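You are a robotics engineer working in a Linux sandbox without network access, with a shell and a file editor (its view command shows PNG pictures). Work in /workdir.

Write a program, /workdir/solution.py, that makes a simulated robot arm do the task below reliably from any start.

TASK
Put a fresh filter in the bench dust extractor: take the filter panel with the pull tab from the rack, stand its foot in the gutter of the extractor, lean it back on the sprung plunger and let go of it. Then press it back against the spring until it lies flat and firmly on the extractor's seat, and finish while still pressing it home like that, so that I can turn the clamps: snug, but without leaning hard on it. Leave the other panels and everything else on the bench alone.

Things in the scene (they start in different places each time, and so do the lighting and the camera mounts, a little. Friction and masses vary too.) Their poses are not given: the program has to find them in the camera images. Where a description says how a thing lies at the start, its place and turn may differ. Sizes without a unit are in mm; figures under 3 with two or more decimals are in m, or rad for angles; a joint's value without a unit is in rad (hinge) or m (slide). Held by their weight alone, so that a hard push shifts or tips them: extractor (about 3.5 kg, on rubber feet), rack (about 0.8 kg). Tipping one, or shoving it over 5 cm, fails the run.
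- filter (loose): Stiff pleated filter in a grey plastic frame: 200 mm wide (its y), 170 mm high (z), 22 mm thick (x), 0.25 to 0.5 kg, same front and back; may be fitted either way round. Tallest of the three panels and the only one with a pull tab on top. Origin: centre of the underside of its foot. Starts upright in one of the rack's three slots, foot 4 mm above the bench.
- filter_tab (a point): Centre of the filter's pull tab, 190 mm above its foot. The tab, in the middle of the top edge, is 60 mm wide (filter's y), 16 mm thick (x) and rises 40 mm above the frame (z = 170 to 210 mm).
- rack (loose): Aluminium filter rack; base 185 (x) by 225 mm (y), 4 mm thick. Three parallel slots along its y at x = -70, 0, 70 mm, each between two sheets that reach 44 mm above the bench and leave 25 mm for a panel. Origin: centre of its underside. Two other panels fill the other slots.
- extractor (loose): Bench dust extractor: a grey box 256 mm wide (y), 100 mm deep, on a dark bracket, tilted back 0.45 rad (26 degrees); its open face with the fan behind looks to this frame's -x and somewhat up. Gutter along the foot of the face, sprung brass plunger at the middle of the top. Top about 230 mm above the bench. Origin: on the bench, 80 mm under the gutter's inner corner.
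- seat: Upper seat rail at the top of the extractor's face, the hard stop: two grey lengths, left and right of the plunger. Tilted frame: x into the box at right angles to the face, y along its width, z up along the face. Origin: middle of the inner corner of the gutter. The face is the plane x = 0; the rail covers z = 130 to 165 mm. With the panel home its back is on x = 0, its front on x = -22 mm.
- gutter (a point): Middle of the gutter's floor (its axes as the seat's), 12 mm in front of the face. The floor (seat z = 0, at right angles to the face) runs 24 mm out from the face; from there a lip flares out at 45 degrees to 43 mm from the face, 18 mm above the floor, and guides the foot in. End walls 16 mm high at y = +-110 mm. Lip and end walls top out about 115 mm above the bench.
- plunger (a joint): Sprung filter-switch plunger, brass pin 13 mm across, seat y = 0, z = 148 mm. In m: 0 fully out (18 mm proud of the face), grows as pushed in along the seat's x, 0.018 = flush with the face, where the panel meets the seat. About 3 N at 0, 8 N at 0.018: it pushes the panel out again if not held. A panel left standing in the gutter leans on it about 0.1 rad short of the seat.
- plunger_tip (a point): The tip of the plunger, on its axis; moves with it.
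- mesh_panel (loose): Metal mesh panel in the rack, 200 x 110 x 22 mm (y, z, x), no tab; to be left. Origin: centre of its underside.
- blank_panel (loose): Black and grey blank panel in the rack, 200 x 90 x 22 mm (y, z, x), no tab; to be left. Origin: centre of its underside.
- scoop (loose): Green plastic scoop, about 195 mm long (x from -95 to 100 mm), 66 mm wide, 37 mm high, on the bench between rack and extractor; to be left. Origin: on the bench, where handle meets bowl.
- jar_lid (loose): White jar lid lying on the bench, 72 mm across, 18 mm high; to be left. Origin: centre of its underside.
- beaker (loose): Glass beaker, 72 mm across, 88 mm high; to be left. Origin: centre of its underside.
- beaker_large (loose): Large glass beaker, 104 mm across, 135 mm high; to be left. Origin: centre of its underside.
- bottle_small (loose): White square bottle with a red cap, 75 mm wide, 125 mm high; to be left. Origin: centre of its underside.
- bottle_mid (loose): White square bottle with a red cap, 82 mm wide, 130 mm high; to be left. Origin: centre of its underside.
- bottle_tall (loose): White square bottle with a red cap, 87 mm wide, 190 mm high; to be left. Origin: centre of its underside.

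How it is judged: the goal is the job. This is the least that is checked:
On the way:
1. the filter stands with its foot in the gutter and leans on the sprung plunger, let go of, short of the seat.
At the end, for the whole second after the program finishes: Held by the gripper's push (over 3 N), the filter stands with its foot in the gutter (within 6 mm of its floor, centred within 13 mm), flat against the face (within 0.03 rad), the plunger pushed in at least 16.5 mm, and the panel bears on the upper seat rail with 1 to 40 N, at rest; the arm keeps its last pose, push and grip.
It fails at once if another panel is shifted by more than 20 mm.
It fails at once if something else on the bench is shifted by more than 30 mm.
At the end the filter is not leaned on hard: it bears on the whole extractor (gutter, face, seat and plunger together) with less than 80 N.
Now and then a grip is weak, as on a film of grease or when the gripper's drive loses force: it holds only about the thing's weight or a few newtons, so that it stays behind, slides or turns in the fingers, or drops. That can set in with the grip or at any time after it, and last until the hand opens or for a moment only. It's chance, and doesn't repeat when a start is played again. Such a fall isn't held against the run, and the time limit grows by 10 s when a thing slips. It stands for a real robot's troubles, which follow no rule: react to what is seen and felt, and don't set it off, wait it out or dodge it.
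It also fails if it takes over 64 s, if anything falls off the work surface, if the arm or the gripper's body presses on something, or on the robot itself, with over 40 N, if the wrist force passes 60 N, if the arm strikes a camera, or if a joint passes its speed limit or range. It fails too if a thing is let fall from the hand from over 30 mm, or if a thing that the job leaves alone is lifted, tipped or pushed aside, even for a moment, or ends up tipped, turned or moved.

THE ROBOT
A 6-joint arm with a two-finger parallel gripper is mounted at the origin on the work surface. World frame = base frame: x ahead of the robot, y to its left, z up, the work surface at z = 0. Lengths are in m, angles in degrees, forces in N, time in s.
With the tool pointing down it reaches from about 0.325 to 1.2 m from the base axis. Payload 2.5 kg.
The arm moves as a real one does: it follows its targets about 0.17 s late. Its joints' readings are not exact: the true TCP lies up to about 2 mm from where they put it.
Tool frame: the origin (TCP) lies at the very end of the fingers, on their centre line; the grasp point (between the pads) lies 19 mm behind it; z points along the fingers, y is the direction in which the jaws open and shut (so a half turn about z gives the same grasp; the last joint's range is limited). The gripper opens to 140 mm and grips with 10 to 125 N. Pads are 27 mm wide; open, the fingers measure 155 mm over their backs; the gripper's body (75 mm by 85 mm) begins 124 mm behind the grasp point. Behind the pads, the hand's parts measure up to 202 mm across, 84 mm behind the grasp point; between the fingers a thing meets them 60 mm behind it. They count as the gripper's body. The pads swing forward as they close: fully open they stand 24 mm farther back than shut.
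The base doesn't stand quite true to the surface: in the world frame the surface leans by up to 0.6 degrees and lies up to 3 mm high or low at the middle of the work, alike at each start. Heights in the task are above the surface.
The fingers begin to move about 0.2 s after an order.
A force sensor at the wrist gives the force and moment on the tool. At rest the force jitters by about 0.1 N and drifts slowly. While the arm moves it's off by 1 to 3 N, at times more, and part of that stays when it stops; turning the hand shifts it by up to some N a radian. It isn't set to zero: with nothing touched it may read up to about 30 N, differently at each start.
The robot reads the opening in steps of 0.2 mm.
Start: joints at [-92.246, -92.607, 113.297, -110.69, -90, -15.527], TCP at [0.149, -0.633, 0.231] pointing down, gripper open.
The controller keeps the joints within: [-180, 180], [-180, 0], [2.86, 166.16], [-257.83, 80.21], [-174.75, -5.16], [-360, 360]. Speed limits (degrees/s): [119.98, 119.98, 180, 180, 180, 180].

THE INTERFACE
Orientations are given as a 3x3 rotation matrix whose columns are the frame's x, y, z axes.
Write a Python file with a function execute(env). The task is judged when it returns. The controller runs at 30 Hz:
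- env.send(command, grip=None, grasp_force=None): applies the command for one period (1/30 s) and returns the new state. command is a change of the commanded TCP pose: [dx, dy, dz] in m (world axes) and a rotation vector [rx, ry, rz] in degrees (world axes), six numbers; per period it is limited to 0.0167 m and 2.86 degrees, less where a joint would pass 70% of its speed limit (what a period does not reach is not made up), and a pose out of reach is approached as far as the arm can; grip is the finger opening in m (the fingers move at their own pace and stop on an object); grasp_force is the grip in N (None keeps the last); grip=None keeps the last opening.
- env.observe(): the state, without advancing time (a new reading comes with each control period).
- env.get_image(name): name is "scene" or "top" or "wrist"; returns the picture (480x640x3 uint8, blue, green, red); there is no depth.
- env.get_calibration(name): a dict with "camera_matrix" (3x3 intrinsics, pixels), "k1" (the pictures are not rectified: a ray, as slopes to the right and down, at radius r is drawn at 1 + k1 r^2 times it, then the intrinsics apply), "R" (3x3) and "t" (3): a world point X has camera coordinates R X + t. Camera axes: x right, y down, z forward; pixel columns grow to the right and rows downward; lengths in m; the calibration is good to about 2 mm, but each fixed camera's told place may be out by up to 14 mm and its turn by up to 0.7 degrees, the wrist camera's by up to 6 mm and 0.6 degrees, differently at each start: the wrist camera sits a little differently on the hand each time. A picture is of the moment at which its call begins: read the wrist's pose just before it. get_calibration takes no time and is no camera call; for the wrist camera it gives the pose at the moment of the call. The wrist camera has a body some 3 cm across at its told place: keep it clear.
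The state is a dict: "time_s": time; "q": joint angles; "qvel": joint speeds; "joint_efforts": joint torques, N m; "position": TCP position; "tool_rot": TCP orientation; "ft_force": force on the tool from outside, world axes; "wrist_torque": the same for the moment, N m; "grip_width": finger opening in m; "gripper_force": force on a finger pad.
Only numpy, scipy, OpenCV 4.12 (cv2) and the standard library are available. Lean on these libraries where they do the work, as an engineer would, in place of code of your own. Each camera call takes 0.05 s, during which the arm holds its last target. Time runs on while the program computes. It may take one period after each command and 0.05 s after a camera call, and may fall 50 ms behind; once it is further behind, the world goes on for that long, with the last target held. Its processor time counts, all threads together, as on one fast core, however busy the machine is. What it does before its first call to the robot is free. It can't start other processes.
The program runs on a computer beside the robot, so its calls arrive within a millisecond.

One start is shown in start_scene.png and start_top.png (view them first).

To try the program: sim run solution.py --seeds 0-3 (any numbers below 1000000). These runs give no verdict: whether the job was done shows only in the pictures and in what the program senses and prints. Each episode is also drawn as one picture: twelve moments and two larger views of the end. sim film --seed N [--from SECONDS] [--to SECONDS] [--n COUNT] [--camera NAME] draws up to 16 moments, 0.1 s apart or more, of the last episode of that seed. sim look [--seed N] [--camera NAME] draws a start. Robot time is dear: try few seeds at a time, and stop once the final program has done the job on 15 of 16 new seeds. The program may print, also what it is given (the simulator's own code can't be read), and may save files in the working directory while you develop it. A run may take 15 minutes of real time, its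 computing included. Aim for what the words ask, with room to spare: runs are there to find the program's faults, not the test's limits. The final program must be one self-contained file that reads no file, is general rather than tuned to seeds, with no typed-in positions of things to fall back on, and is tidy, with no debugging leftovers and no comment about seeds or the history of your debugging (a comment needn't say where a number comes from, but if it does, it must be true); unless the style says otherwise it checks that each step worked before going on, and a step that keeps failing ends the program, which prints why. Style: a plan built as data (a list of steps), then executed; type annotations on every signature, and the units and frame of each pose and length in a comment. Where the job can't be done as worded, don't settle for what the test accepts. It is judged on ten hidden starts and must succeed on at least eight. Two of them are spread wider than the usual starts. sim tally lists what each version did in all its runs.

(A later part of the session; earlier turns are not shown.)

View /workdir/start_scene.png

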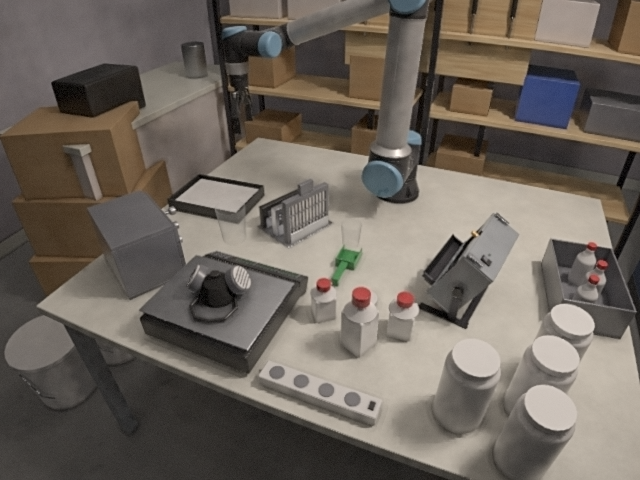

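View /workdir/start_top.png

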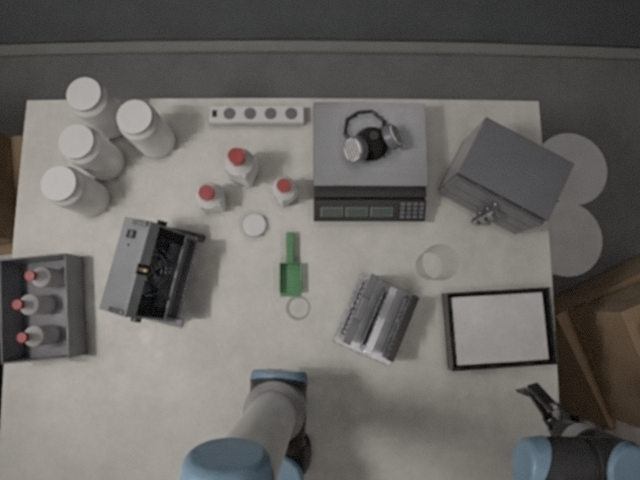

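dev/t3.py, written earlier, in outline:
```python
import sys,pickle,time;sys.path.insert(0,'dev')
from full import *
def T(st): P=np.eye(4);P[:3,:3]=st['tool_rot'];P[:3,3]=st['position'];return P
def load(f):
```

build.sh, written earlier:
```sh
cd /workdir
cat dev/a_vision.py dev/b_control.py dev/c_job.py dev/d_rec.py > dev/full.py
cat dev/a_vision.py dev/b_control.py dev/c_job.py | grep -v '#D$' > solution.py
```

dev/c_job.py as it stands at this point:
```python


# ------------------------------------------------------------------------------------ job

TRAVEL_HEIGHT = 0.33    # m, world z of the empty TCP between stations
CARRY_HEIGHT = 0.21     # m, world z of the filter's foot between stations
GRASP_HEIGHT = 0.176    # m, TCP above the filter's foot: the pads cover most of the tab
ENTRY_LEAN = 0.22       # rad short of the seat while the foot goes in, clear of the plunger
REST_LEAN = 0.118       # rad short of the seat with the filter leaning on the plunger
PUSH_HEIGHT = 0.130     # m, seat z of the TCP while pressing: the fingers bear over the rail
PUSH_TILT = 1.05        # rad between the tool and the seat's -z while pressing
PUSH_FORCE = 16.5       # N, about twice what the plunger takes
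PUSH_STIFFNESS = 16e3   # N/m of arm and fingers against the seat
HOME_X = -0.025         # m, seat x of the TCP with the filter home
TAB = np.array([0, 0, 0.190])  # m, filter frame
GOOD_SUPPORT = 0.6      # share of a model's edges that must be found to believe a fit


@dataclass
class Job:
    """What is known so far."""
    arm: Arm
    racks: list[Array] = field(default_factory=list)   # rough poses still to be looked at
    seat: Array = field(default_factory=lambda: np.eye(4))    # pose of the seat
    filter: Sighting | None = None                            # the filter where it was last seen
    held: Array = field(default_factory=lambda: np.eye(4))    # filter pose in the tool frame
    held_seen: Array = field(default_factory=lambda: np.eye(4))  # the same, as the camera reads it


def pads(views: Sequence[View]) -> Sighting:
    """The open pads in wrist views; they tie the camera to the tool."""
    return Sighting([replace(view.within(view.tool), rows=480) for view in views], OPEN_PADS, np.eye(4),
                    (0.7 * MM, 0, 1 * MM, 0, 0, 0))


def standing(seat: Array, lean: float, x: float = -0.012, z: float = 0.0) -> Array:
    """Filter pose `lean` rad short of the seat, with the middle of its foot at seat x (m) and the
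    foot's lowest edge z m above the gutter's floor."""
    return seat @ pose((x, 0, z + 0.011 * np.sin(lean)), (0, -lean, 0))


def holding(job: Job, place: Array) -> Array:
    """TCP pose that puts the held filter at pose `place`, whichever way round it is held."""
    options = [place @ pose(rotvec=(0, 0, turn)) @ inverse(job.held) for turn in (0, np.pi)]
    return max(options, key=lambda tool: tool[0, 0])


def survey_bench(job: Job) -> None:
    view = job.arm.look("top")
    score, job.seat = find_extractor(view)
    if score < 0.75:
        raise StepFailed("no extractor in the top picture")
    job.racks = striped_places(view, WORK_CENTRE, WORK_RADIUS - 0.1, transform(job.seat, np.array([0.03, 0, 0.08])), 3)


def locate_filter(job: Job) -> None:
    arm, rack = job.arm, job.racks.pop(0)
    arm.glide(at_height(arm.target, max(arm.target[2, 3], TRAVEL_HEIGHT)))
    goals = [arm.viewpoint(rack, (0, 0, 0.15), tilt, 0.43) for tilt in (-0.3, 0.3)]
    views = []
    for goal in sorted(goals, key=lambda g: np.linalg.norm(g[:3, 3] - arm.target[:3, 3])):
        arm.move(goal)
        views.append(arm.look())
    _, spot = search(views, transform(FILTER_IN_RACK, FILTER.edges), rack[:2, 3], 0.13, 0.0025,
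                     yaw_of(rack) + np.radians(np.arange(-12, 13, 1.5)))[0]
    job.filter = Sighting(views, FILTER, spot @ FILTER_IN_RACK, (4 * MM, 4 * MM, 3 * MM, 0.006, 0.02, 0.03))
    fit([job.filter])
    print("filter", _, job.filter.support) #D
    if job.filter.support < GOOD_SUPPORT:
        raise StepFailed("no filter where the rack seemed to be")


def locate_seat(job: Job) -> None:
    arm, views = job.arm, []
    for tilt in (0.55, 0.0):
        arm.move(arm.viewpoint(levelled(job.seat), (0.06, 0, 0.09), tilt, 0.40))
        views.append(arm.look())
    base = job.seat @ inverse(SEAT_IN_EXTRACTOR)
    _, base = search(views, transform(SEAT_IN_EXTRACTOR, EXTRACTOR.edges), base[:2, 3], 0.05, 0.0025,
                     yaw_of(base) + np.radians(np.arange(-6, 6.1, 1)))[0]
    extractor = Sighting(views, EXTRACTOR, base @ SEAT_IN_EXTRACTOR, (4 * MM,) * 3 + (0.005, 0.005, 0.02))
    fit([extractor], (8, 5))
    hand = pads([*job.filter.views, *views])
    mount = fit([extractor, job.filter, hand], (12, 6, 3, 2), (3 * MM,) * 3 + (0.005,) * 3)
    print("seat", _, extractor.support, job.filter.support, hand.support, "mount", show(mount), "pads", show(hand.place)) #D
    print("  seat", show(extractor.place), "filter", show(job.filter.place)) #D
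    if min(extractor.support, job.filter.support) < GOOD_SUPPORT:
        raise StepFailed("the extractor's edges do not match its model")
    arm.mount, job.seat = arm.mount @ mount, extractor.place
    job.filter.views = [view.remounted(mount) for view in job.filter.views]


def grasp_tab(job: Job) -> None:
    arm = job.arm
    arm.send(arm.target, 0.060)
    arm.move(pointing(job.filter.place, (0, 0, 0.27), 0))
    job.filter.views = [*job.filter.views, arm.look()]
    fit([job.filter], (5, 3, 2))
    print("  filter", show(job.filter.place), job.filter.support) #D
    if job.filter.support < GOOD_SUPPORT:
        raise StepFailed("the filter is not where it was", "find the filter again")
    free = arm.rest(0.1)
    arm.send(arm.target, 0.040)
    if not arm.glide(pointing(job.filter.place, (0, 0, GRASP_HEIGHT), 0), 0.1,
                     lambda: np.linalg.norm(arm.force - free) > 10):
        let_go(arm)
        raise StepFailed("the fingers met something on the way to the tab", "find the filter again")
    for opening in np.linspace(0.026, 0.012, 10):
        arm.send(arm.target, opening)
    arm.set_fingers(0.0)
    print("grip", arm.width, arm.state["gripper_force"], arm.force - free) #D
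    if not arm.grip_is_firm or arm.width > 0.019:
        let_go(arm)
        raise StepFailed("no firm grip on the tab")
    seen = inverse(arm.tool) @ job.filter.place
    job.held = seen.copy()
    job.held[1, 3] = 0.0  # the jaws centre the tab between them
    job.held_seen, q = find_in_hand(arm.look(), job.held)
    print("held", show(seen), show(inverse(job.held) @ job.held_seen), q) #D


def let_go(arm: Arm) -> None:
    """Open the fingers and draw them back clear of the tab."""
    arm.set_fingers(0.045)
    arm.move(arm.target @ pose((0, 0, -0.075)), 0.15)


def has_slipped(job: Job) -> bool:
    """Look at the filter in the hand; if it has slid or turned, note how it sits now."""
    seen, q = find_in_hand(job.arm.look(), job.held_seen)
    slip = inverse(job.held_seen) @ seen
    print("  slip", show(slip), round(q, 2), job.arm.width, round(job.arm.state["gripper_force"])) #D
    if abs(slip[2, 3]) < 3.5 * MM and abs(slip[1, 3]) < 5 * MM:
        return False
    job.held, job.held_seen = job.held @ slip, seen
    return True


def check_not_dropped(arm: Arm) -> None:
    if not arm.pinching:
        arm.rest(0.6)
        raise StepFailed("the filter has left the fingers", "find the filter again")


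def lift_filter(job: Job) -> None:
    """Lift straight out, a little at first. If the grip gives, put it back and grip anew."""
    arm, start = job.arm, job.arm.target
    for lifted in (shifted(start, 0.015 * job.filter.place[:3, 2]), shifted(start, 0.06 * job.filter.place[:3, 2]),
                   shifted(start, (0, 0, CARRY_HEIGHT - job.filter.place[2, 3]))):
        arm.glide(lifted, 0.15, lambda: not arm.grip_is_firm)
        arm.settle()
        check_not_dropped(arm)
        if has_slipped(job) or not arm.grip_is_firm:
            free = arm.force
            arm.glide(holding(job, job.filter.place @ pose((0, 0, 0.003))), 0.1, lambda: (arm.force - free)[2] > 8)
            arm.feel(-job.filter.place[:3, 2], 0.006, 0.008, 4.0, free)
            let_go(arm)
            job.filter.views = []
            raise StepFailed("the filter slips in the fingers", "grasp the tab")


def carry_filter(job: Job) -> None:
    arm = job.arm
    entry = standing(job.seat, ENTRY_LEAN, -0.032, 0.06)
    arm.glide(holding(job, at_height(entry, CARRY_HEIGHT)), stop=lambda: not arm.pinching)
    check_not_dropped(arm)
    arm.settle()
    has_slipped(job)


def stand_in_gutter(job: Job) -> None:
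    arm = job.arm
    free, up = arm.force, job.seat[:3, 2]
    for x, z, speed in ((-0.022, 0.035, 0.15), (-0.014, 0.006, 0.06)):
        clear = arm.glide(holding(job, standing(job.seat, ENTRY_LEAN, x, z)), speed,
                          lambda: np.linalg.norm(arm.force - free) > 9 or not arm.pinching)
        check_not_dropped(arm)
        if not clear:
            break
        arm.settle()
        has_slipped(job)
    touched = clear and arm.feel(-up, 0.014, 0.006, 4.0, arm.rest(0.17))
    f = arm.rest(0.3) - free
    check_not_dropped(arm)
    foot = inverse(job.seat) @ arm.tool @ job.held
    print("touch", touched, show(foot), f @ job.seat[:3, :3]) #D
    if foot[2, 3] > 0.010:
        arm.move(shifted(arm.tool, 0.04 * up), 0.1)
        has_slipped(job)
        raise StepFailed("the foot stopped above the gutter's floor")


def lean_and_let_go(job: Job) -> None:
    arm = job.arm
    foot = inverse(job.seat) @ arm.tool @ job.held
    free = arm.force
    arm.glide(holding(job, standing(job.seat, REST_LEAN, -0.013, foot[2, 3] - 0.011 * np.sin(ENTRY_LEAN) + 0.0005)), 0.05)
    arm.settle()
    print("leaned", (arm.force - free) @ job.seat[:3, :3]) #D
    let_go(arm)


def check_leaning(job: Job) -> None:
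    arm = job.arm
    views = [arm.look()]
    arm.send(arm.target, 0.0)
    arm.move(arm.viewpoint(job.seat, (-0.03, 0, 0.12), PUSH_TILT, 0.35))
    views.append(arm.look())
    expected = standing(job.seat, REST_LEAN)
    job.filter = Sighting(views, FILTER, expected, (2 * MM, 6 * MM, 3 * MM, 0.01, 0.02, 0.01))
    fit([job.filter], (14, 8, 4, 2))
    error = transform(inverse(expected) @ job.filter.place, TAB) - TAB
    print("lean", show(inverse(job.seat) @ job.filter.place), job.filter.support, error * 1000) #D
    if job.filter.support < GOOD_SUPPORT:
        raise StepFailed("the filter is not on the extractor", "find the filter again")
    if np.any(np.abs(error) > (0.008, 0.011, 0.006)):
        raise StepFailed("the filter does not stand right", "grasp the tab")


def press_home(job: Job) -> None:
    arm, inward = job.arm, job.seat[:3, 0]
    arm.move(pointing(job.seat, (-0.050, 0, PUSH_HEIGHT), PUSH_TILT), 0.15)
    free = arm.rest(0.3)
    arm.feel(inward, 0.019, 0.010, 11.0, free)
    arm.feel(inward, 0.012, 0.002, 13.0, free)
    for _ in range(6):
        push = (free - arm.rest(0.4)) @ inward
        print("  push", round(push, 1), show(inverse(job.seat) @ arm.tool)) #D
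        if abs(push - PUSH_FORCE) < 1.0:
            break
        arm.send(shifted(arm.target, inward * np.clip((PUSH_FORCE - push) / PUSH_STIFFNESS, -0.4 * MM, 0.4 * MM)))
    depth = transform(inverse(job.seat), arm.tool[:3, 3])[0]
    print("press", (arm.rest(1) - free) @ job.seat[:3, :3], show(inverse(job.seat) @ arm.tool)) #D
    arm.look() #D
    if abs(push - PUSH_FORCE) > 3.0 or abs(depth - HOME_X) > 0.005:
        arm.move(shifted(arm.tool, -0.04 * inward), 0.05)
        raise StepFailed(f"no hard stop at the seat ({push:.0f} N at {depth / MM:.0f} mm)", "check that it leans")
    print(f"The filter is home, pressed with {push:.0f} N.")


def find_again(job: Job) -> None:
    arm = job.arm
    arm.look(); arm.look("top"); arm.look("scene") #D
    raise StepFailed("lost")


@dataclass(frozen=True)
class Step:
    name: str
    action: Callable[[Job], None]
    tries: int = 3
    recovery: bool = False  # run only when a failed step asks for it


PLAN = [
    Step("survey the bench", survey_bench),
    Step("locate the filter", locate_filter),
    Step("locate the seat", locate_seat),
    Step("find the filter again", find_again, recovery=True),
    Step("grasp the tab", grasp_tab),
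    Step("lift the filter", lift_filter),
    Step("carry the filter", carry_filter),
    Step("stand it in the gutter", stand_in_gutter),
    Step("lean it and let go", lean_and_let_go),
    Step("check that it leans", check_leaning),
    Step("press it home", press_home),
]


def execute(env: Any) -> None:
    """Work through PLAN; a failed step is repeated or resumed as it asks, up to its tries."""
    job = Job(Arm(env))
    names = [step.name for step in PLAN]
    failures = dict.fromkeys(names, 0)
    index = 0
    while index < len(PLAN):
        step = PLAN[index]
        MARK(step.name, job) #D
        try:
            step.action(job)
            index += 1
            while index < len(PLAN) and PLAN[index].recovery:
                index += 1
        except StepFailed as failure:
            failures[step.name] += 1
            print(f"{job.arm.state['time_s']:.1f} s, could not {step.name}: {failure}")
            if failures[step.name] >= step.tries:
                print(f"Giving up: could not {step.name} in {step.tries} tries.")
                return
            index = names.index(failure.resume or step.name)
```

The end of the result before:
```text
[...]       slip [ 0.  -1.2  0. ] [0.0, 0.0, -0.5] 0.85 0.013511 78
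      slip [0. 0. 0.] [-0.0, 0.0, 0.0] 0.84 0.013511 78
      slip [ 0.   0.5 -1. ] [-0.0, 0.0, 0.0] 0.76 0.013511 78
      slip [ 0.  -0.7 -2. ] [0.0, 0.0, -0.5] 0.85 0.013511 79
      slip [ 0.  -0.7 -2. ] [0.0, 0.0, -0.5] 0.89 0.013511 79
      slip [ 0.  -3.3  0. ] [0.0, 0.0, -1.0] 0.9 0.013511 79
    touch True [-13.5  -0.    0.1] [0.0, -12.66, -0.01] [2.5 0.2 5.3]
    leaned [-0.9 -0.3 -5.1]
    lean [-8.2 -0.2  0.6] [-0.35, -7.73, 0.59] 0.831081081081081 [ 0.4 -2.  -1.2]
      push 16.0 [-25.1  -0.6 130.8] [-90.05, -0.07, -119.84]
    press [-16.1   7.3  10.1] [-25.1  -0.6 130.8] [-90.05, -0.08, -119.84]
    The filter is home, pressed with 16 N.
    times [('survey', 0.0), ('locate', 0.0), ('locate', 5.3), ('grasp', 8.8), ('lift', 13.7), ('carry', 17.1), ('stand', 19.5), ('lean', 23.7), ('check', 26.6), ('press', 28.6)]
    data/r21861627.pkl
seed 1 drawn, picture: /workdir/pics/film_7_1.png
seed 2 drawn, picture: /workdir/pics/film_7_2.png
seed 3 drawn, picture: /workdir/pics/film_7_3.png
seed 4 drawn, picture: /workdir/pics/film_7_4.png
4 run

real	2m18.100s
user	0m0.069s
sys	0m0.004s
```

```bash
cd /workdir; for s in 12 20 21 27; do sim run dev/full.py --seeds $s > data/o$s.txt 2>&1 & done; wait; cat data/o{12,20,21,27}.txt | grep -v "slip \[-\?0\.  *-\?[01]\.[0-9]* *-\?[01]\. *\]"
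```

```text
seed 12: ran (38.02 s, 0.75 s of it while the program computed)
  peaks (forces smoothed over 0.04 s; joint_speed as a share of its limit): {'wrist_N': 20.61, 'joint_speed': 0.35}
  printed:
    filter 0.8548720359802247 0.84
    seat 0.8782613012525771 0.9111111111111111 0.8349514563106796 0.65625 mount [-0.2  1.6  5.1] [0.75, 0.3, 0.07] pads [ 0.   0.  -0.1] [0.0, 0.0, 0.0]
      seat [599.5 145.2  78.3] [78.69, 26.14, 0.59] filter [ 489.2 -172.7    2.9] [-85.84, -2.47, -0.01]
      filter [ 489.3 -172.8    2.7] [-85.87, -2.57, 0.05] 0.8506493506493507
    grip 0.013282 78.61662038059876 [-0.7  5.   9.4]
    held [ -0.6   0.1 176.5] [90.01, 0.01, 179.95] [-0. -0. -1.] [0.0, 0.0, 0.0] 0.8330365419387817
      slip [ 0.  -0.5  0. ] [0.0, 0.0, 0.0] 0.76 0.013282 79
      slip [ 0.  -0.5  0. ] [0.0, 0.0, 0.0] 0.77 0.013282 79
      slip [ 0.  -0.5  0. ] [0.0, 0.0, 0.0] 0.8 0.013282 80
    touch True [-13.9  -0.1   0.8] [-179.99, 12.63, 0.03] [-3.   4.2 10.7]
    leaned [-0.4 -3.9 -6.4]
    lean [-7.7 -1.5  2.5] [-0.56, -8.19, -0.16] 0.8133333333333334 [-0.3 -0.7  0.6]
      push 16.6 [-24.8  -0.5 130.7] [-90.05, -0.07, -119.86]
    press [-16.7   7.5   9.6] [-24.8  -0.5 130.6] [-90.05, -0.06, -119.86]
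    The filter is home, pressed with 17 N.
    times [('survey', 0.0), ('locate', 0.0), ('locate', 5.3), ('grasp', 8.9), ('lift', 13.6), ('carry', 17.0), ('stand', 19.1), ('lean', 23.3), ('check', 26.2), ('press', 28.3)]
    data/r21998407.pkl
seed 12 drawn, picture: /workdir/pics/film_10_12.png
1 run
seed 20: ran (40.43 s, 0.6 s of it while the program computed)
  peaks (forces smoothed over 0.04 s; joint_speed as a share of its limit): {'wrist_N': 19.6, 'joint_speed': 0.47}
  printed:
    filter 0.8585396766662597 0.8695652173913043
    seat 0.8228583335876465 0.8640350877192983 0.8879310344827587 0.703125 mount [-0.8 -0.5  2.1] [0.4, 0.14, -0.01] pads [ 0.   0.  -0.8] [0.0, 0.0, 0.0]
      seat [390.3 317.   79.4] [90.6, 25.87, 0.14] filter [ 424.7 -218.9    0.7] [-76.88, -0.16, -0.86]
      filter [ 424.2 -216.     1.8] [-76.95, 1.01, -0.88] 0.8786127167630058
    grip 0.013511 78.47753763198853 [-0.7  0.5  5. ]
    held [ -0.2  -0.4 176.4] [90.0, -0.04, 179.98] [-0.   0.7 -1. ] [0.0, 0.0, 0.5] 0.7474263906478882
    touch True [-13.7  -0.5  -0.1] [179.99, 12.66, 0.04] [-0.  -1.1  8.6]
    leaned [ 0.   1.4 -6.5]
    lean [-7.9 -3.7  0.7] [-0.28, -7.9, -0.02] 0.7933333333333333 [ 0.2 -3.5 -1.1]
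      push 17.0 [-25.2  -0.7 130.7] [-90.05, -0.08, -119.86]
    press [-17.1   5.3   8.1] [-25.2  -0.7 130.7] [-90.05, -0.08, -119.86]
    The filter is home, pressed with 17 N.
    times [('survey', 0.0), ('locate', 0.0), ('locate', 5.5), ('grasp', 9.8), ('lift', 15.3), ('carry', 18.6), ('stand', 21.6), ('lean', 25.9), ('check', 28.8), ('press', 30.9)]
    data/r21999956.pkl
seed 20 drawn, picture: /workdir/pics/film_11_20.png
1 run
seed 21: ran (37.56 s, 0.62 s of it while the program computed)
  peaks (forces smoothed over 0.04 s; joint_speed as a share of its limit): {'wrist_N': 19.56, 'joint_speed': 0.52}
  printed:
    filter 0.8418498992919922 0.7927927927927928
    seat 0.898806995815701 0.8472222222222222 0.8468468468468469 0.671875 mount [-0.   1.7  2.6] [-0.05, -0.3, 0.03] pads [ 0.2  0.  -0. ] [0.0, 0.0, 0.0]
      seat [441.2 118.1  78.9] [76.28, 25.86, 0.34] filter [ 514.3 -174.7    1.8] [49.93, 0.29, 0.25]
      filter [ 514.1 -174.2    1.5] [50.13, 0.24, 0.36] 0.8518518518518519
    grip 0.013511 78.28500866889954 [-0.6 -0.1  3.5]
    held [ -0.3  -0.  176.3] [-90.0, 0.0, -179.97] [ 0.  -1.2  0. ] [0.0, 0.0, -0.5] 0.953160285949707
    touch True [-13.8  -0.5   0.2] [-0.01, -12.64, -0.05] [-1.1 -0.7  9.7]
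    leaned [ 0.6  0.7 -7.9]
    lean [-8.4 -3.2  1. ] [-0.42, -7.72, -0.38] 0.7866666666666666 [ 0.4 -1.8 -0.7]
      push 16.4 [-25.5  -0.6 130.6] [-90.04, -0.07, -119.89]
    press [-16.5   6.    8.8] [-25.5  -0.6 130.6] [-90.04, -0.08, -119.89]
    The filter is home, pressed with 16 N.
    times [('survey', 0.0), ('locate', 0.0), ('locate', 5.1), ('grasp', 8.8), ('lift', 13.4), ('carry', 16.7), ('stand', 18.8), ('lean', 23.1), ('check', 26.0), ('press', 28.1)]
    data/r21994816.pkl
seed 21 drawn, picture: /workdir/pics/film_9_21.png
1 run
seed 27: ran (37.75 s, 0.58 s of it while the program computed)
  peaks (forces smoothed over 0.04 s; joint_speed as a share of its limit): {'wrist_N': 21.14, 'joint_speed': 0.49}
  printed:
    filter 0.8427670478820801 0.8928571428571429
    seat 0.8179300626118978 0.8928571428571429 0.8839285714285714 0.609375 mount [-2.8  1.2 -0.2] [0.34, -0.38, 0.15] pads [0.  0.  1.5] [0.0, 0.0, 0.0]
      seat [434.2 212.2  78.8] [84.11, 25.91, 0.39] filter [514.5 -38.    1. ] [-78.3, -0.52, -0.15]
      filter [514.  -34.8   0.8] [-78.33, 0.42, -0.12] 0.8682634730538922
    grip 0.013511 78.3873438835144 [-0.9  0.3  4.5]
    held [ -0.3  -0.2 176.3] [90.0, -0.02, 179.97] [ 0. -2. -1.] [-0.0, 0.0, 0.0] 0.8659423589706421
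      slip [ 0.  -0.5 -1. ] [-0.0, 0.0, 0.0] 0.84 0.013511 78
      slip [ 0.  -0.5 -1. ] [-0.0, 0.0, 0.0] 0.86 0.013511 78
    touch True [-13.7  -0.3  -0.1] [179.99, 12.66, 0.04] [-0.8  2.9 11.7]
    leaned [  1.   -3.1 -11.1]
    lean [-9.3 -1.4  0.6] [-0.58, -7.16, -0.32] 0.8472222222222222 [ 1.3 -0.1 -1.1]
      push 16.5 [-25.3  -0.6 130.7] [-90.04, -0.08, -119.86]
    press [-16.6   7.5  10.7] [-25.3  -0.6 130.7] [-90.05, -0.07, -119.86]
    The filter is home, pressed with 16 N.
    times [('survey', 0.0), ('locate', 0.0), ('locate', 5.6), ('grasp', 9.2), ('lift', 13.6), ('carry', 17.0), ('stand', 18.9), ('lean', 23.3), ('check', 26.1), ('press', 28.2)]
    data/r21997328.pkl
seed 27 drawn, picture: /workdir/pics/film_8_27.png
1 run
```

```bash
cd /workdir; sed -i 's/(4 \* MM, 4 \* MM, 3 \* MM, 0.006, 0.02, 0.03)/(4 * MM, 4 * MM, 3 * MM, 0.003, 0.002, 0.03)/' dev/c_job.py; sh dev/build.sh
cat > dev/drop.sh <<'E'
# usage: drop.sh seed step delay duration
cd /workdir; f=dev/drop_$1_$2.py
cat dev/full.py > $f; cat >> $f <<X

def TAMPER(s,grip,force):
    t0=[m[1] for m in LOG['mk'] if m[0].startswith('$2')]
    if not t0: return grip,force
    t=s.e.observe()['time_s']-t0[0]-$3
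    if 0<=t<$4: return 0.019,force
    if t>=$4 and not hasattr(s,'done'): s.done=1; return 0.0,force
    return grip,force
X
sim run $f --seeds $1 > data/d$1.txt 2>&1
E
sh dev/drop.sh 5 lift 2.7 0.4 & sh dev/drop.sh 6 carry 0.7 0.4 & sh dev/drop.sh 7 carry 1.3 0.4 & sh dev/drop.sh 8 stand 0.1 0.4 & wait; cat data/d[5-8].txt | grep -v "slip \[-\?0\.  *-\?[01]\.[0-9]* *-\?[01]\. *\]"
python3 - <<'E'
import re,pickle,cv2,numpy as np
rows=[]
for s in (5,6,7,8):
    L=pickle.load(open(re.search(r'data/r\d+.pkl',open(f'/workdir/data/d{s}.txt').read())[0],'rb'));rows.append(np.hstack([x[3] for x in L['im'][-3:]]))
cv2.imwrite('/workdir/m.png',np.vstack(rows))
E
```

View /workdir/m.png

```text
seed 5: ran (37.73 s, 0.71 s of it while the program computed)
  peaks (forces smoothed over 0.04 s; joint_speed as a share of its limit): {'wrist_N': 4.83, 'joint_speed': 0.34}
  printed:
    filter 0.8249558448791504 0.9351851851851852
    seat 0.8657374911838107 0.9356223175965666 0.9259259259259259 0.625 mount [-1.9  4.8 -0.8] [-0.01, -0.01, 0.04] pads [ 0.3  0.  -0.1] [0.0, 0.0, 0.0]
      seat [579.8 280.6  78.9] [82.75, 25.93, 0.39] filter [ 488.2 -288.4    1.2] [80.77, -0.03, -0.42]
      filter [ 488.4 -287.4    1.2] [80.9, -0.35, -0.5] 0.9285714285714286
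    grip 0.013511 78.47185492515564 [ 0.  -0.1  3.5]
    held [ -0.3  -0.2 176.3] [-90.0, 0.02, -179.97] [0.  0.5 1. ] [-0.0, 0.0, 0.0] 0.861574113368988
      slip [0.  9.  9.1] [0.0, 0.0, 1.5] 0.68 0.013053 0
    22.8 s, could not lift the filter: the filter slips in the fingers
      filter [ 490.1 -289.8    3.6] [82.62, -0.31, -0.52] 0.9090909090909091
    grip 0.0 0.0 [0.1 0.1 0.2]
    27.4 s, could not grasp the tab: no firm grip on the tab
      filter [ 490.5 -290.3    4.2] [82.77, -0.21, -0.52] 0.9181818181818182
    grip 0.0 0.0 [-0.1 -0.2  0.2]
    31.9 s, could not grasp the tab: no firm grip on the tab
      filter [ 490.6 -291.3    4.1] [83.28, -0.04, -0.55] 0.8875
    grip 0.0 0.0 [-0.   0.   0.2]
    36.4 s, could not grasp the tab: no firm grip on the tab
    Giving up: could not grasp the tab in 3 tries.
    times [('survey', 0.0), ('locate', 0.0), ('locate', 4.9), ('grasp', 9.0), ('lift', 14.6), ('grasp', 22.8), ('grasp', 27.4), ('grasp', 31.9)]
    data/r22144209.pkl
seed 5 drawn, picture: /workdir/pics/film_14_5.png
1 run
seed 6: ran (21.64 s, 0.86 s of it while the program computed)
  peaks (forces smoothed over 0.04 s; joint_speed as a share of its limit): {'wrist_N': 4.28, 'joint_speed': 0.33}
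  printed:
    filter 0.8902265548706054 0.8833333333333333
    seat 0.8285951614379883 0.8922413793103449 0.8688524590163934 0.640625 mount [-1.2 -1.5  5.6] [0.65, -0.08, 0.04] pads [-0.1  0.   0.9] [0.0, 0.0, 0.0]
      seat [603.7 235.5  78.6] [85.57, 25.99, 0.47] filter [ 517.4 -299.2    0.1] [83.56, -0.34, 0.4]
      filter [ 517.7 -299.7   -0.1] [83.64, -0.25, 0.26] 0.8806818181818182
    grip 0.01374 78.37182998657227 [0.1 0.  3. ]
    held [ -0.3  -0.3 176.3] [-90.0, 0.02, -179.97] [0.  0.5 0. ] [-0.0, 0.0, 0.0] 0.8149133920669556
      slip [ 0.   0.5 -1. ] [-0.0, 0.0, 0.0] 0.8 0.01374 78
      slip [ 0.   0.5 -1. ] [-0.0, 0.0, 0.0] 0.8 0.01374 78
      slip [ 0.   2.2 -2. ] [0.0, 0.0, 0.5] 0.81 0.01374 78
    19.9 s, could not carry the filter: the filter has left the fingers
    20.0 s, could not find the filter again: lost
    20.1 s, could not find the filter again: lost
    20.3 s, could not find the filter again: lost
    Giving up: could not find the filter again in 3 tries.
    times [('survey', 0.0), ('locate', 0.0), ('locate', 5.5), ('grasp', 9.2), ('lift', 14.5), ('carry', 17.9), ('find', 19.9), ('find', 20.0), ('find', 20.1)]
    data/r22107921.pkl
seed 6 drawn, picture: /workdir/pics/film_13_6.png
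1 run
seed 7: ran (21.53 s, 0.45 s of it while the program computed)
  peaks (forces smoothed over 0.04 s; joint_speed as a share of its limit): {'wrist_N': 4.43, 'joint_speed': 0.44}
  printed:
    filter 0.8116621971130371 0.9523809523809523
    seat 0.8851639959547255 0.947136563876652 0.9351851851851852 0.671875 mount [3.1 0.4 2.2] [0.66, -0.46, 0.32] pads [-0.1  0.   0.4] [0.0, 0.0, 0.0]
      seat [480.8 159.9  78.9] [80.66, 25.73, 0.57] filter [ 517.4 -305.2    1.7] [86.95, 0.8, 0.16]
      filter [ 517.1 -303.5    1.4] [87.27, 0.32, 0.24] 0.9240506329113924
    grip 0.013511 78.47626447677612 [-0.1 -0.1  3.3]
    held [ -0.3  -0.3 176.3] [-90.0, 0.03, -179.98] [0.  0.5 0. ] [0.0, 0.0, -0.0] 0.8923165202140808
    19.8 s, could not carry the filter: the filter has left the fingers
    19.9 s, could not find the filter again: lost
    20.0 s, could not find the filter again: lost
    20.2 s, could not find the filter again: lost
    Giving up: could not find the filter again in 3 tries.
    times [('survey', 0.0), ('locate', 0.0), ('locate', 5.0), ('grasp', 8.8), ('lift', 13.8), ('carry', 17.2), ('find', 19.8), ('find', 19.9), ('find', 20.0)]
    data/r22111295.pkl
seed 7 drawn, picture: /workdir/pics/film_12_7.png
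1 run
seed 8: ran (23.87 s, 0.61 s of it while the program computed)
  peaks (forces smoothed over 0.04 s; joint_speed as a share of its limit): {'wrist_N': 5.65, 'joint_speed': 0.47}
  printed:
    filter 0.8066755294799804 0.8796296296296297
    seat 0.8924460940890842 0.8995433789954338 0.8807339449541285 0.65625 mount [ 2.5 -2.6  2.8] [-0.04, -0.29, -0.21] pads [-0.1  0.   1.1] [0.0, 0.0, 0.0]
      seat [393.6 218.9  79.3] [99.95, 26.18, 0.44] filter [ 523.2 -314.9    1. ] [65.86, 0.02, -0.1]
      filter [ 524.4 -312.8    1.3] [65.86, -0.83, -0.14] 0.9130434782608695
    grip 0.013511 78.33607358935296 [-0.5  0.2  3.8]
    held [ -0.3  -0.2 176.3] [-90.0, 0.02, -179.97] [-0.   0.7  0. ] [0.0, 0.0, 0.5] 0.7022749781608582
      slip [ 0.  1. -2.] [-0.0, 0.0, 0.0] 0.78 0.013511 78
      slip [ 0.   1.5 -3. ] [-0.0, 0.0, 0.0] 0.9 0.013511 78
    22.1 s, could not stand it in the gutter: the filter has left the fingers
    22.2 s, could not find the filter again: lost
    22.4 s, could not find the filter again: lost
    22.5 s, could not find the filter again: lost
    Giving up: could not find the filter again in 3 tries.
    times [('survey', 0.0), ('locate', 0.0), ('locate', 4.8), ('grasp', 8.9), ('lift', 14.3), ('carry', 17.7), ('stand', 20.7), ('find', 22.1), ('find', 22.2), ('find', 22.4)]
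    data/r22117516.pkl
seed 8 drawn, picture: /workdir/pics/film_15_8.png
1 run
```

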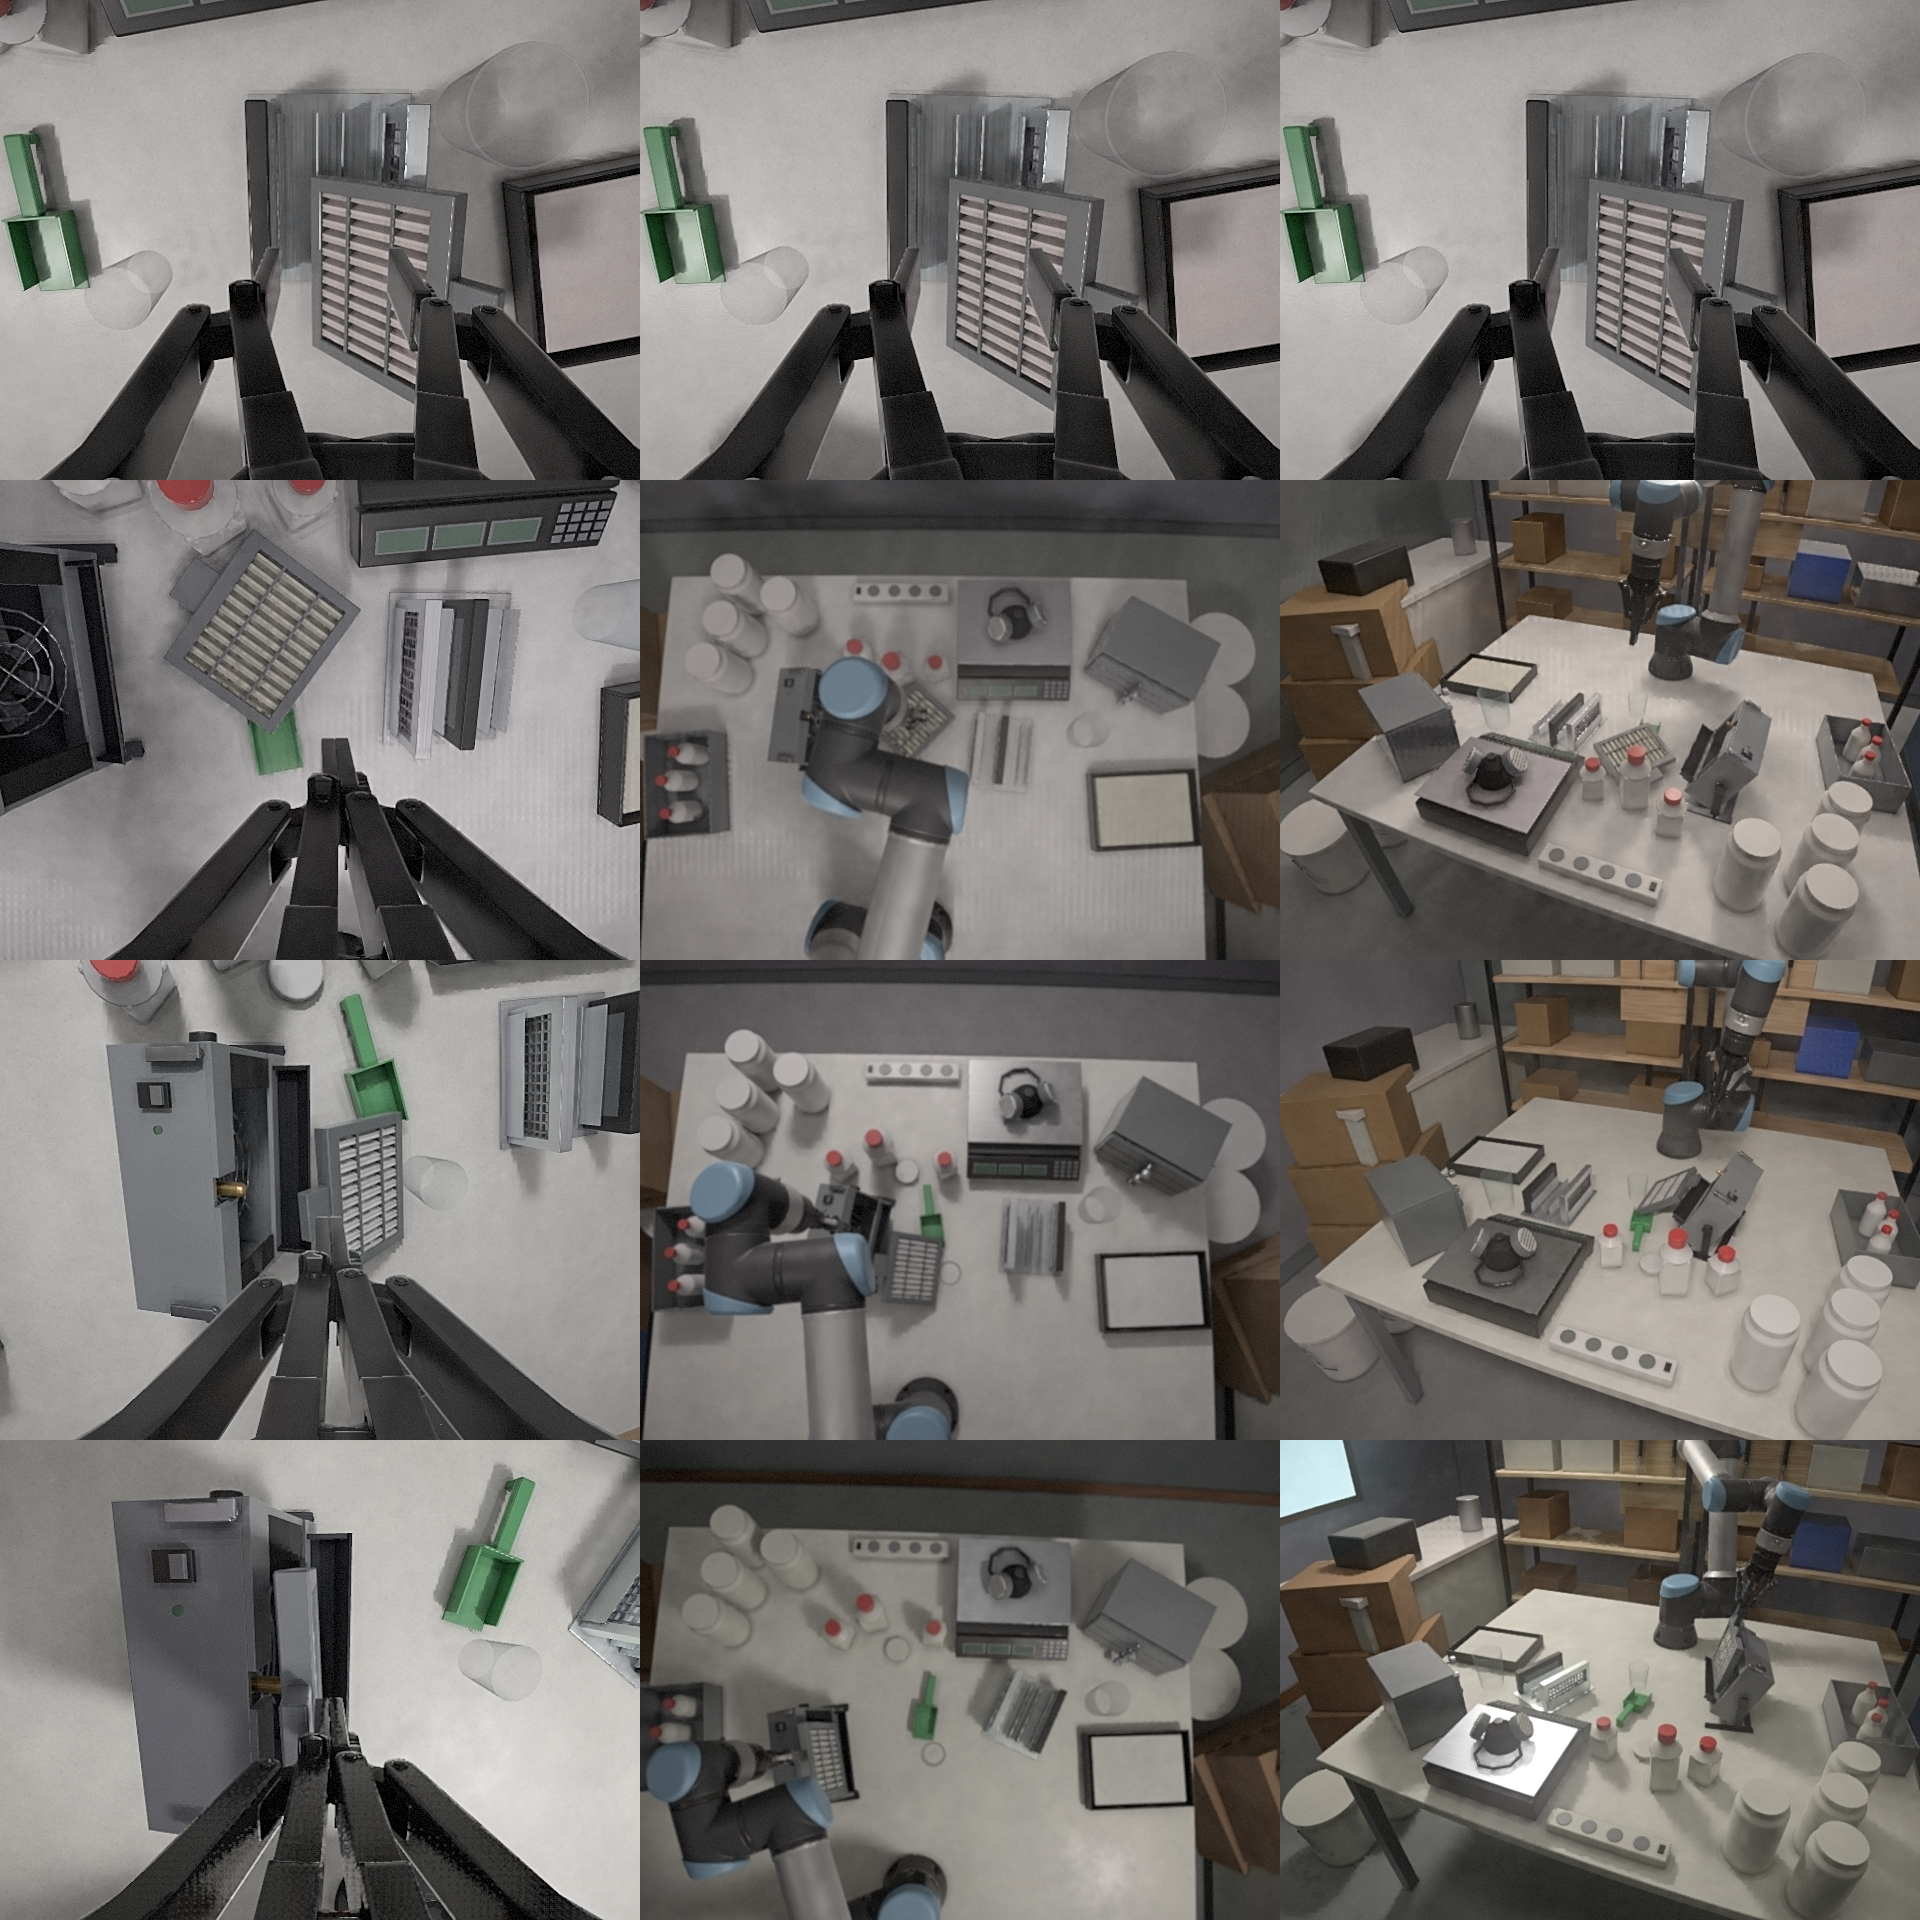

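```bash
cd /workdir; cat > dev/t4.py <<'E'
from t3 import *
o=[]
for f in ('r21865712','r21858581','r21994816'):
    L,V,seat,held=load(f'data/{f}.pkl');P=L['mk'][-1][5]
    y=(inverse(seat)@P)[1,3];F=seat@pose((-.011,y,0))
    v=V[-1];ys,zs=np.meshgrid(np.arange(-110,10,.2),np.arange(220,-10,-.2),indexing='xy')
    px=v.project(transform(F,np.dstack([np.full_like(ys,-11),ys,zs])*MM)).astype('f4');im=cv2.remap(v.colour,px,None,cv2.INTER_CUBIC);im=(255*(im/255)**.6).astype('u1')
    for z in range(0,220,10): r=(220-z)*5;cv2.line(im,(0,r),(30,r),(0,255,0));cv2.putText(im,str(z),(0,r),0,.4,(0,255,255));cv2.line(im,(150,r),(170,r),(0,255,0))
    for yy in range(-110,10,10): c=(yy+110)*5;cv2.line(im,(c,380),(c,400),(0,255,0));cv2.putText(im,str(yy),(c,380),0,.4,(0,255,255))
    o.append(im)
cv2.imwrite('m.png',np.hstack(o))
E
python3 dev/t4.py
```

View /workdir/m.png

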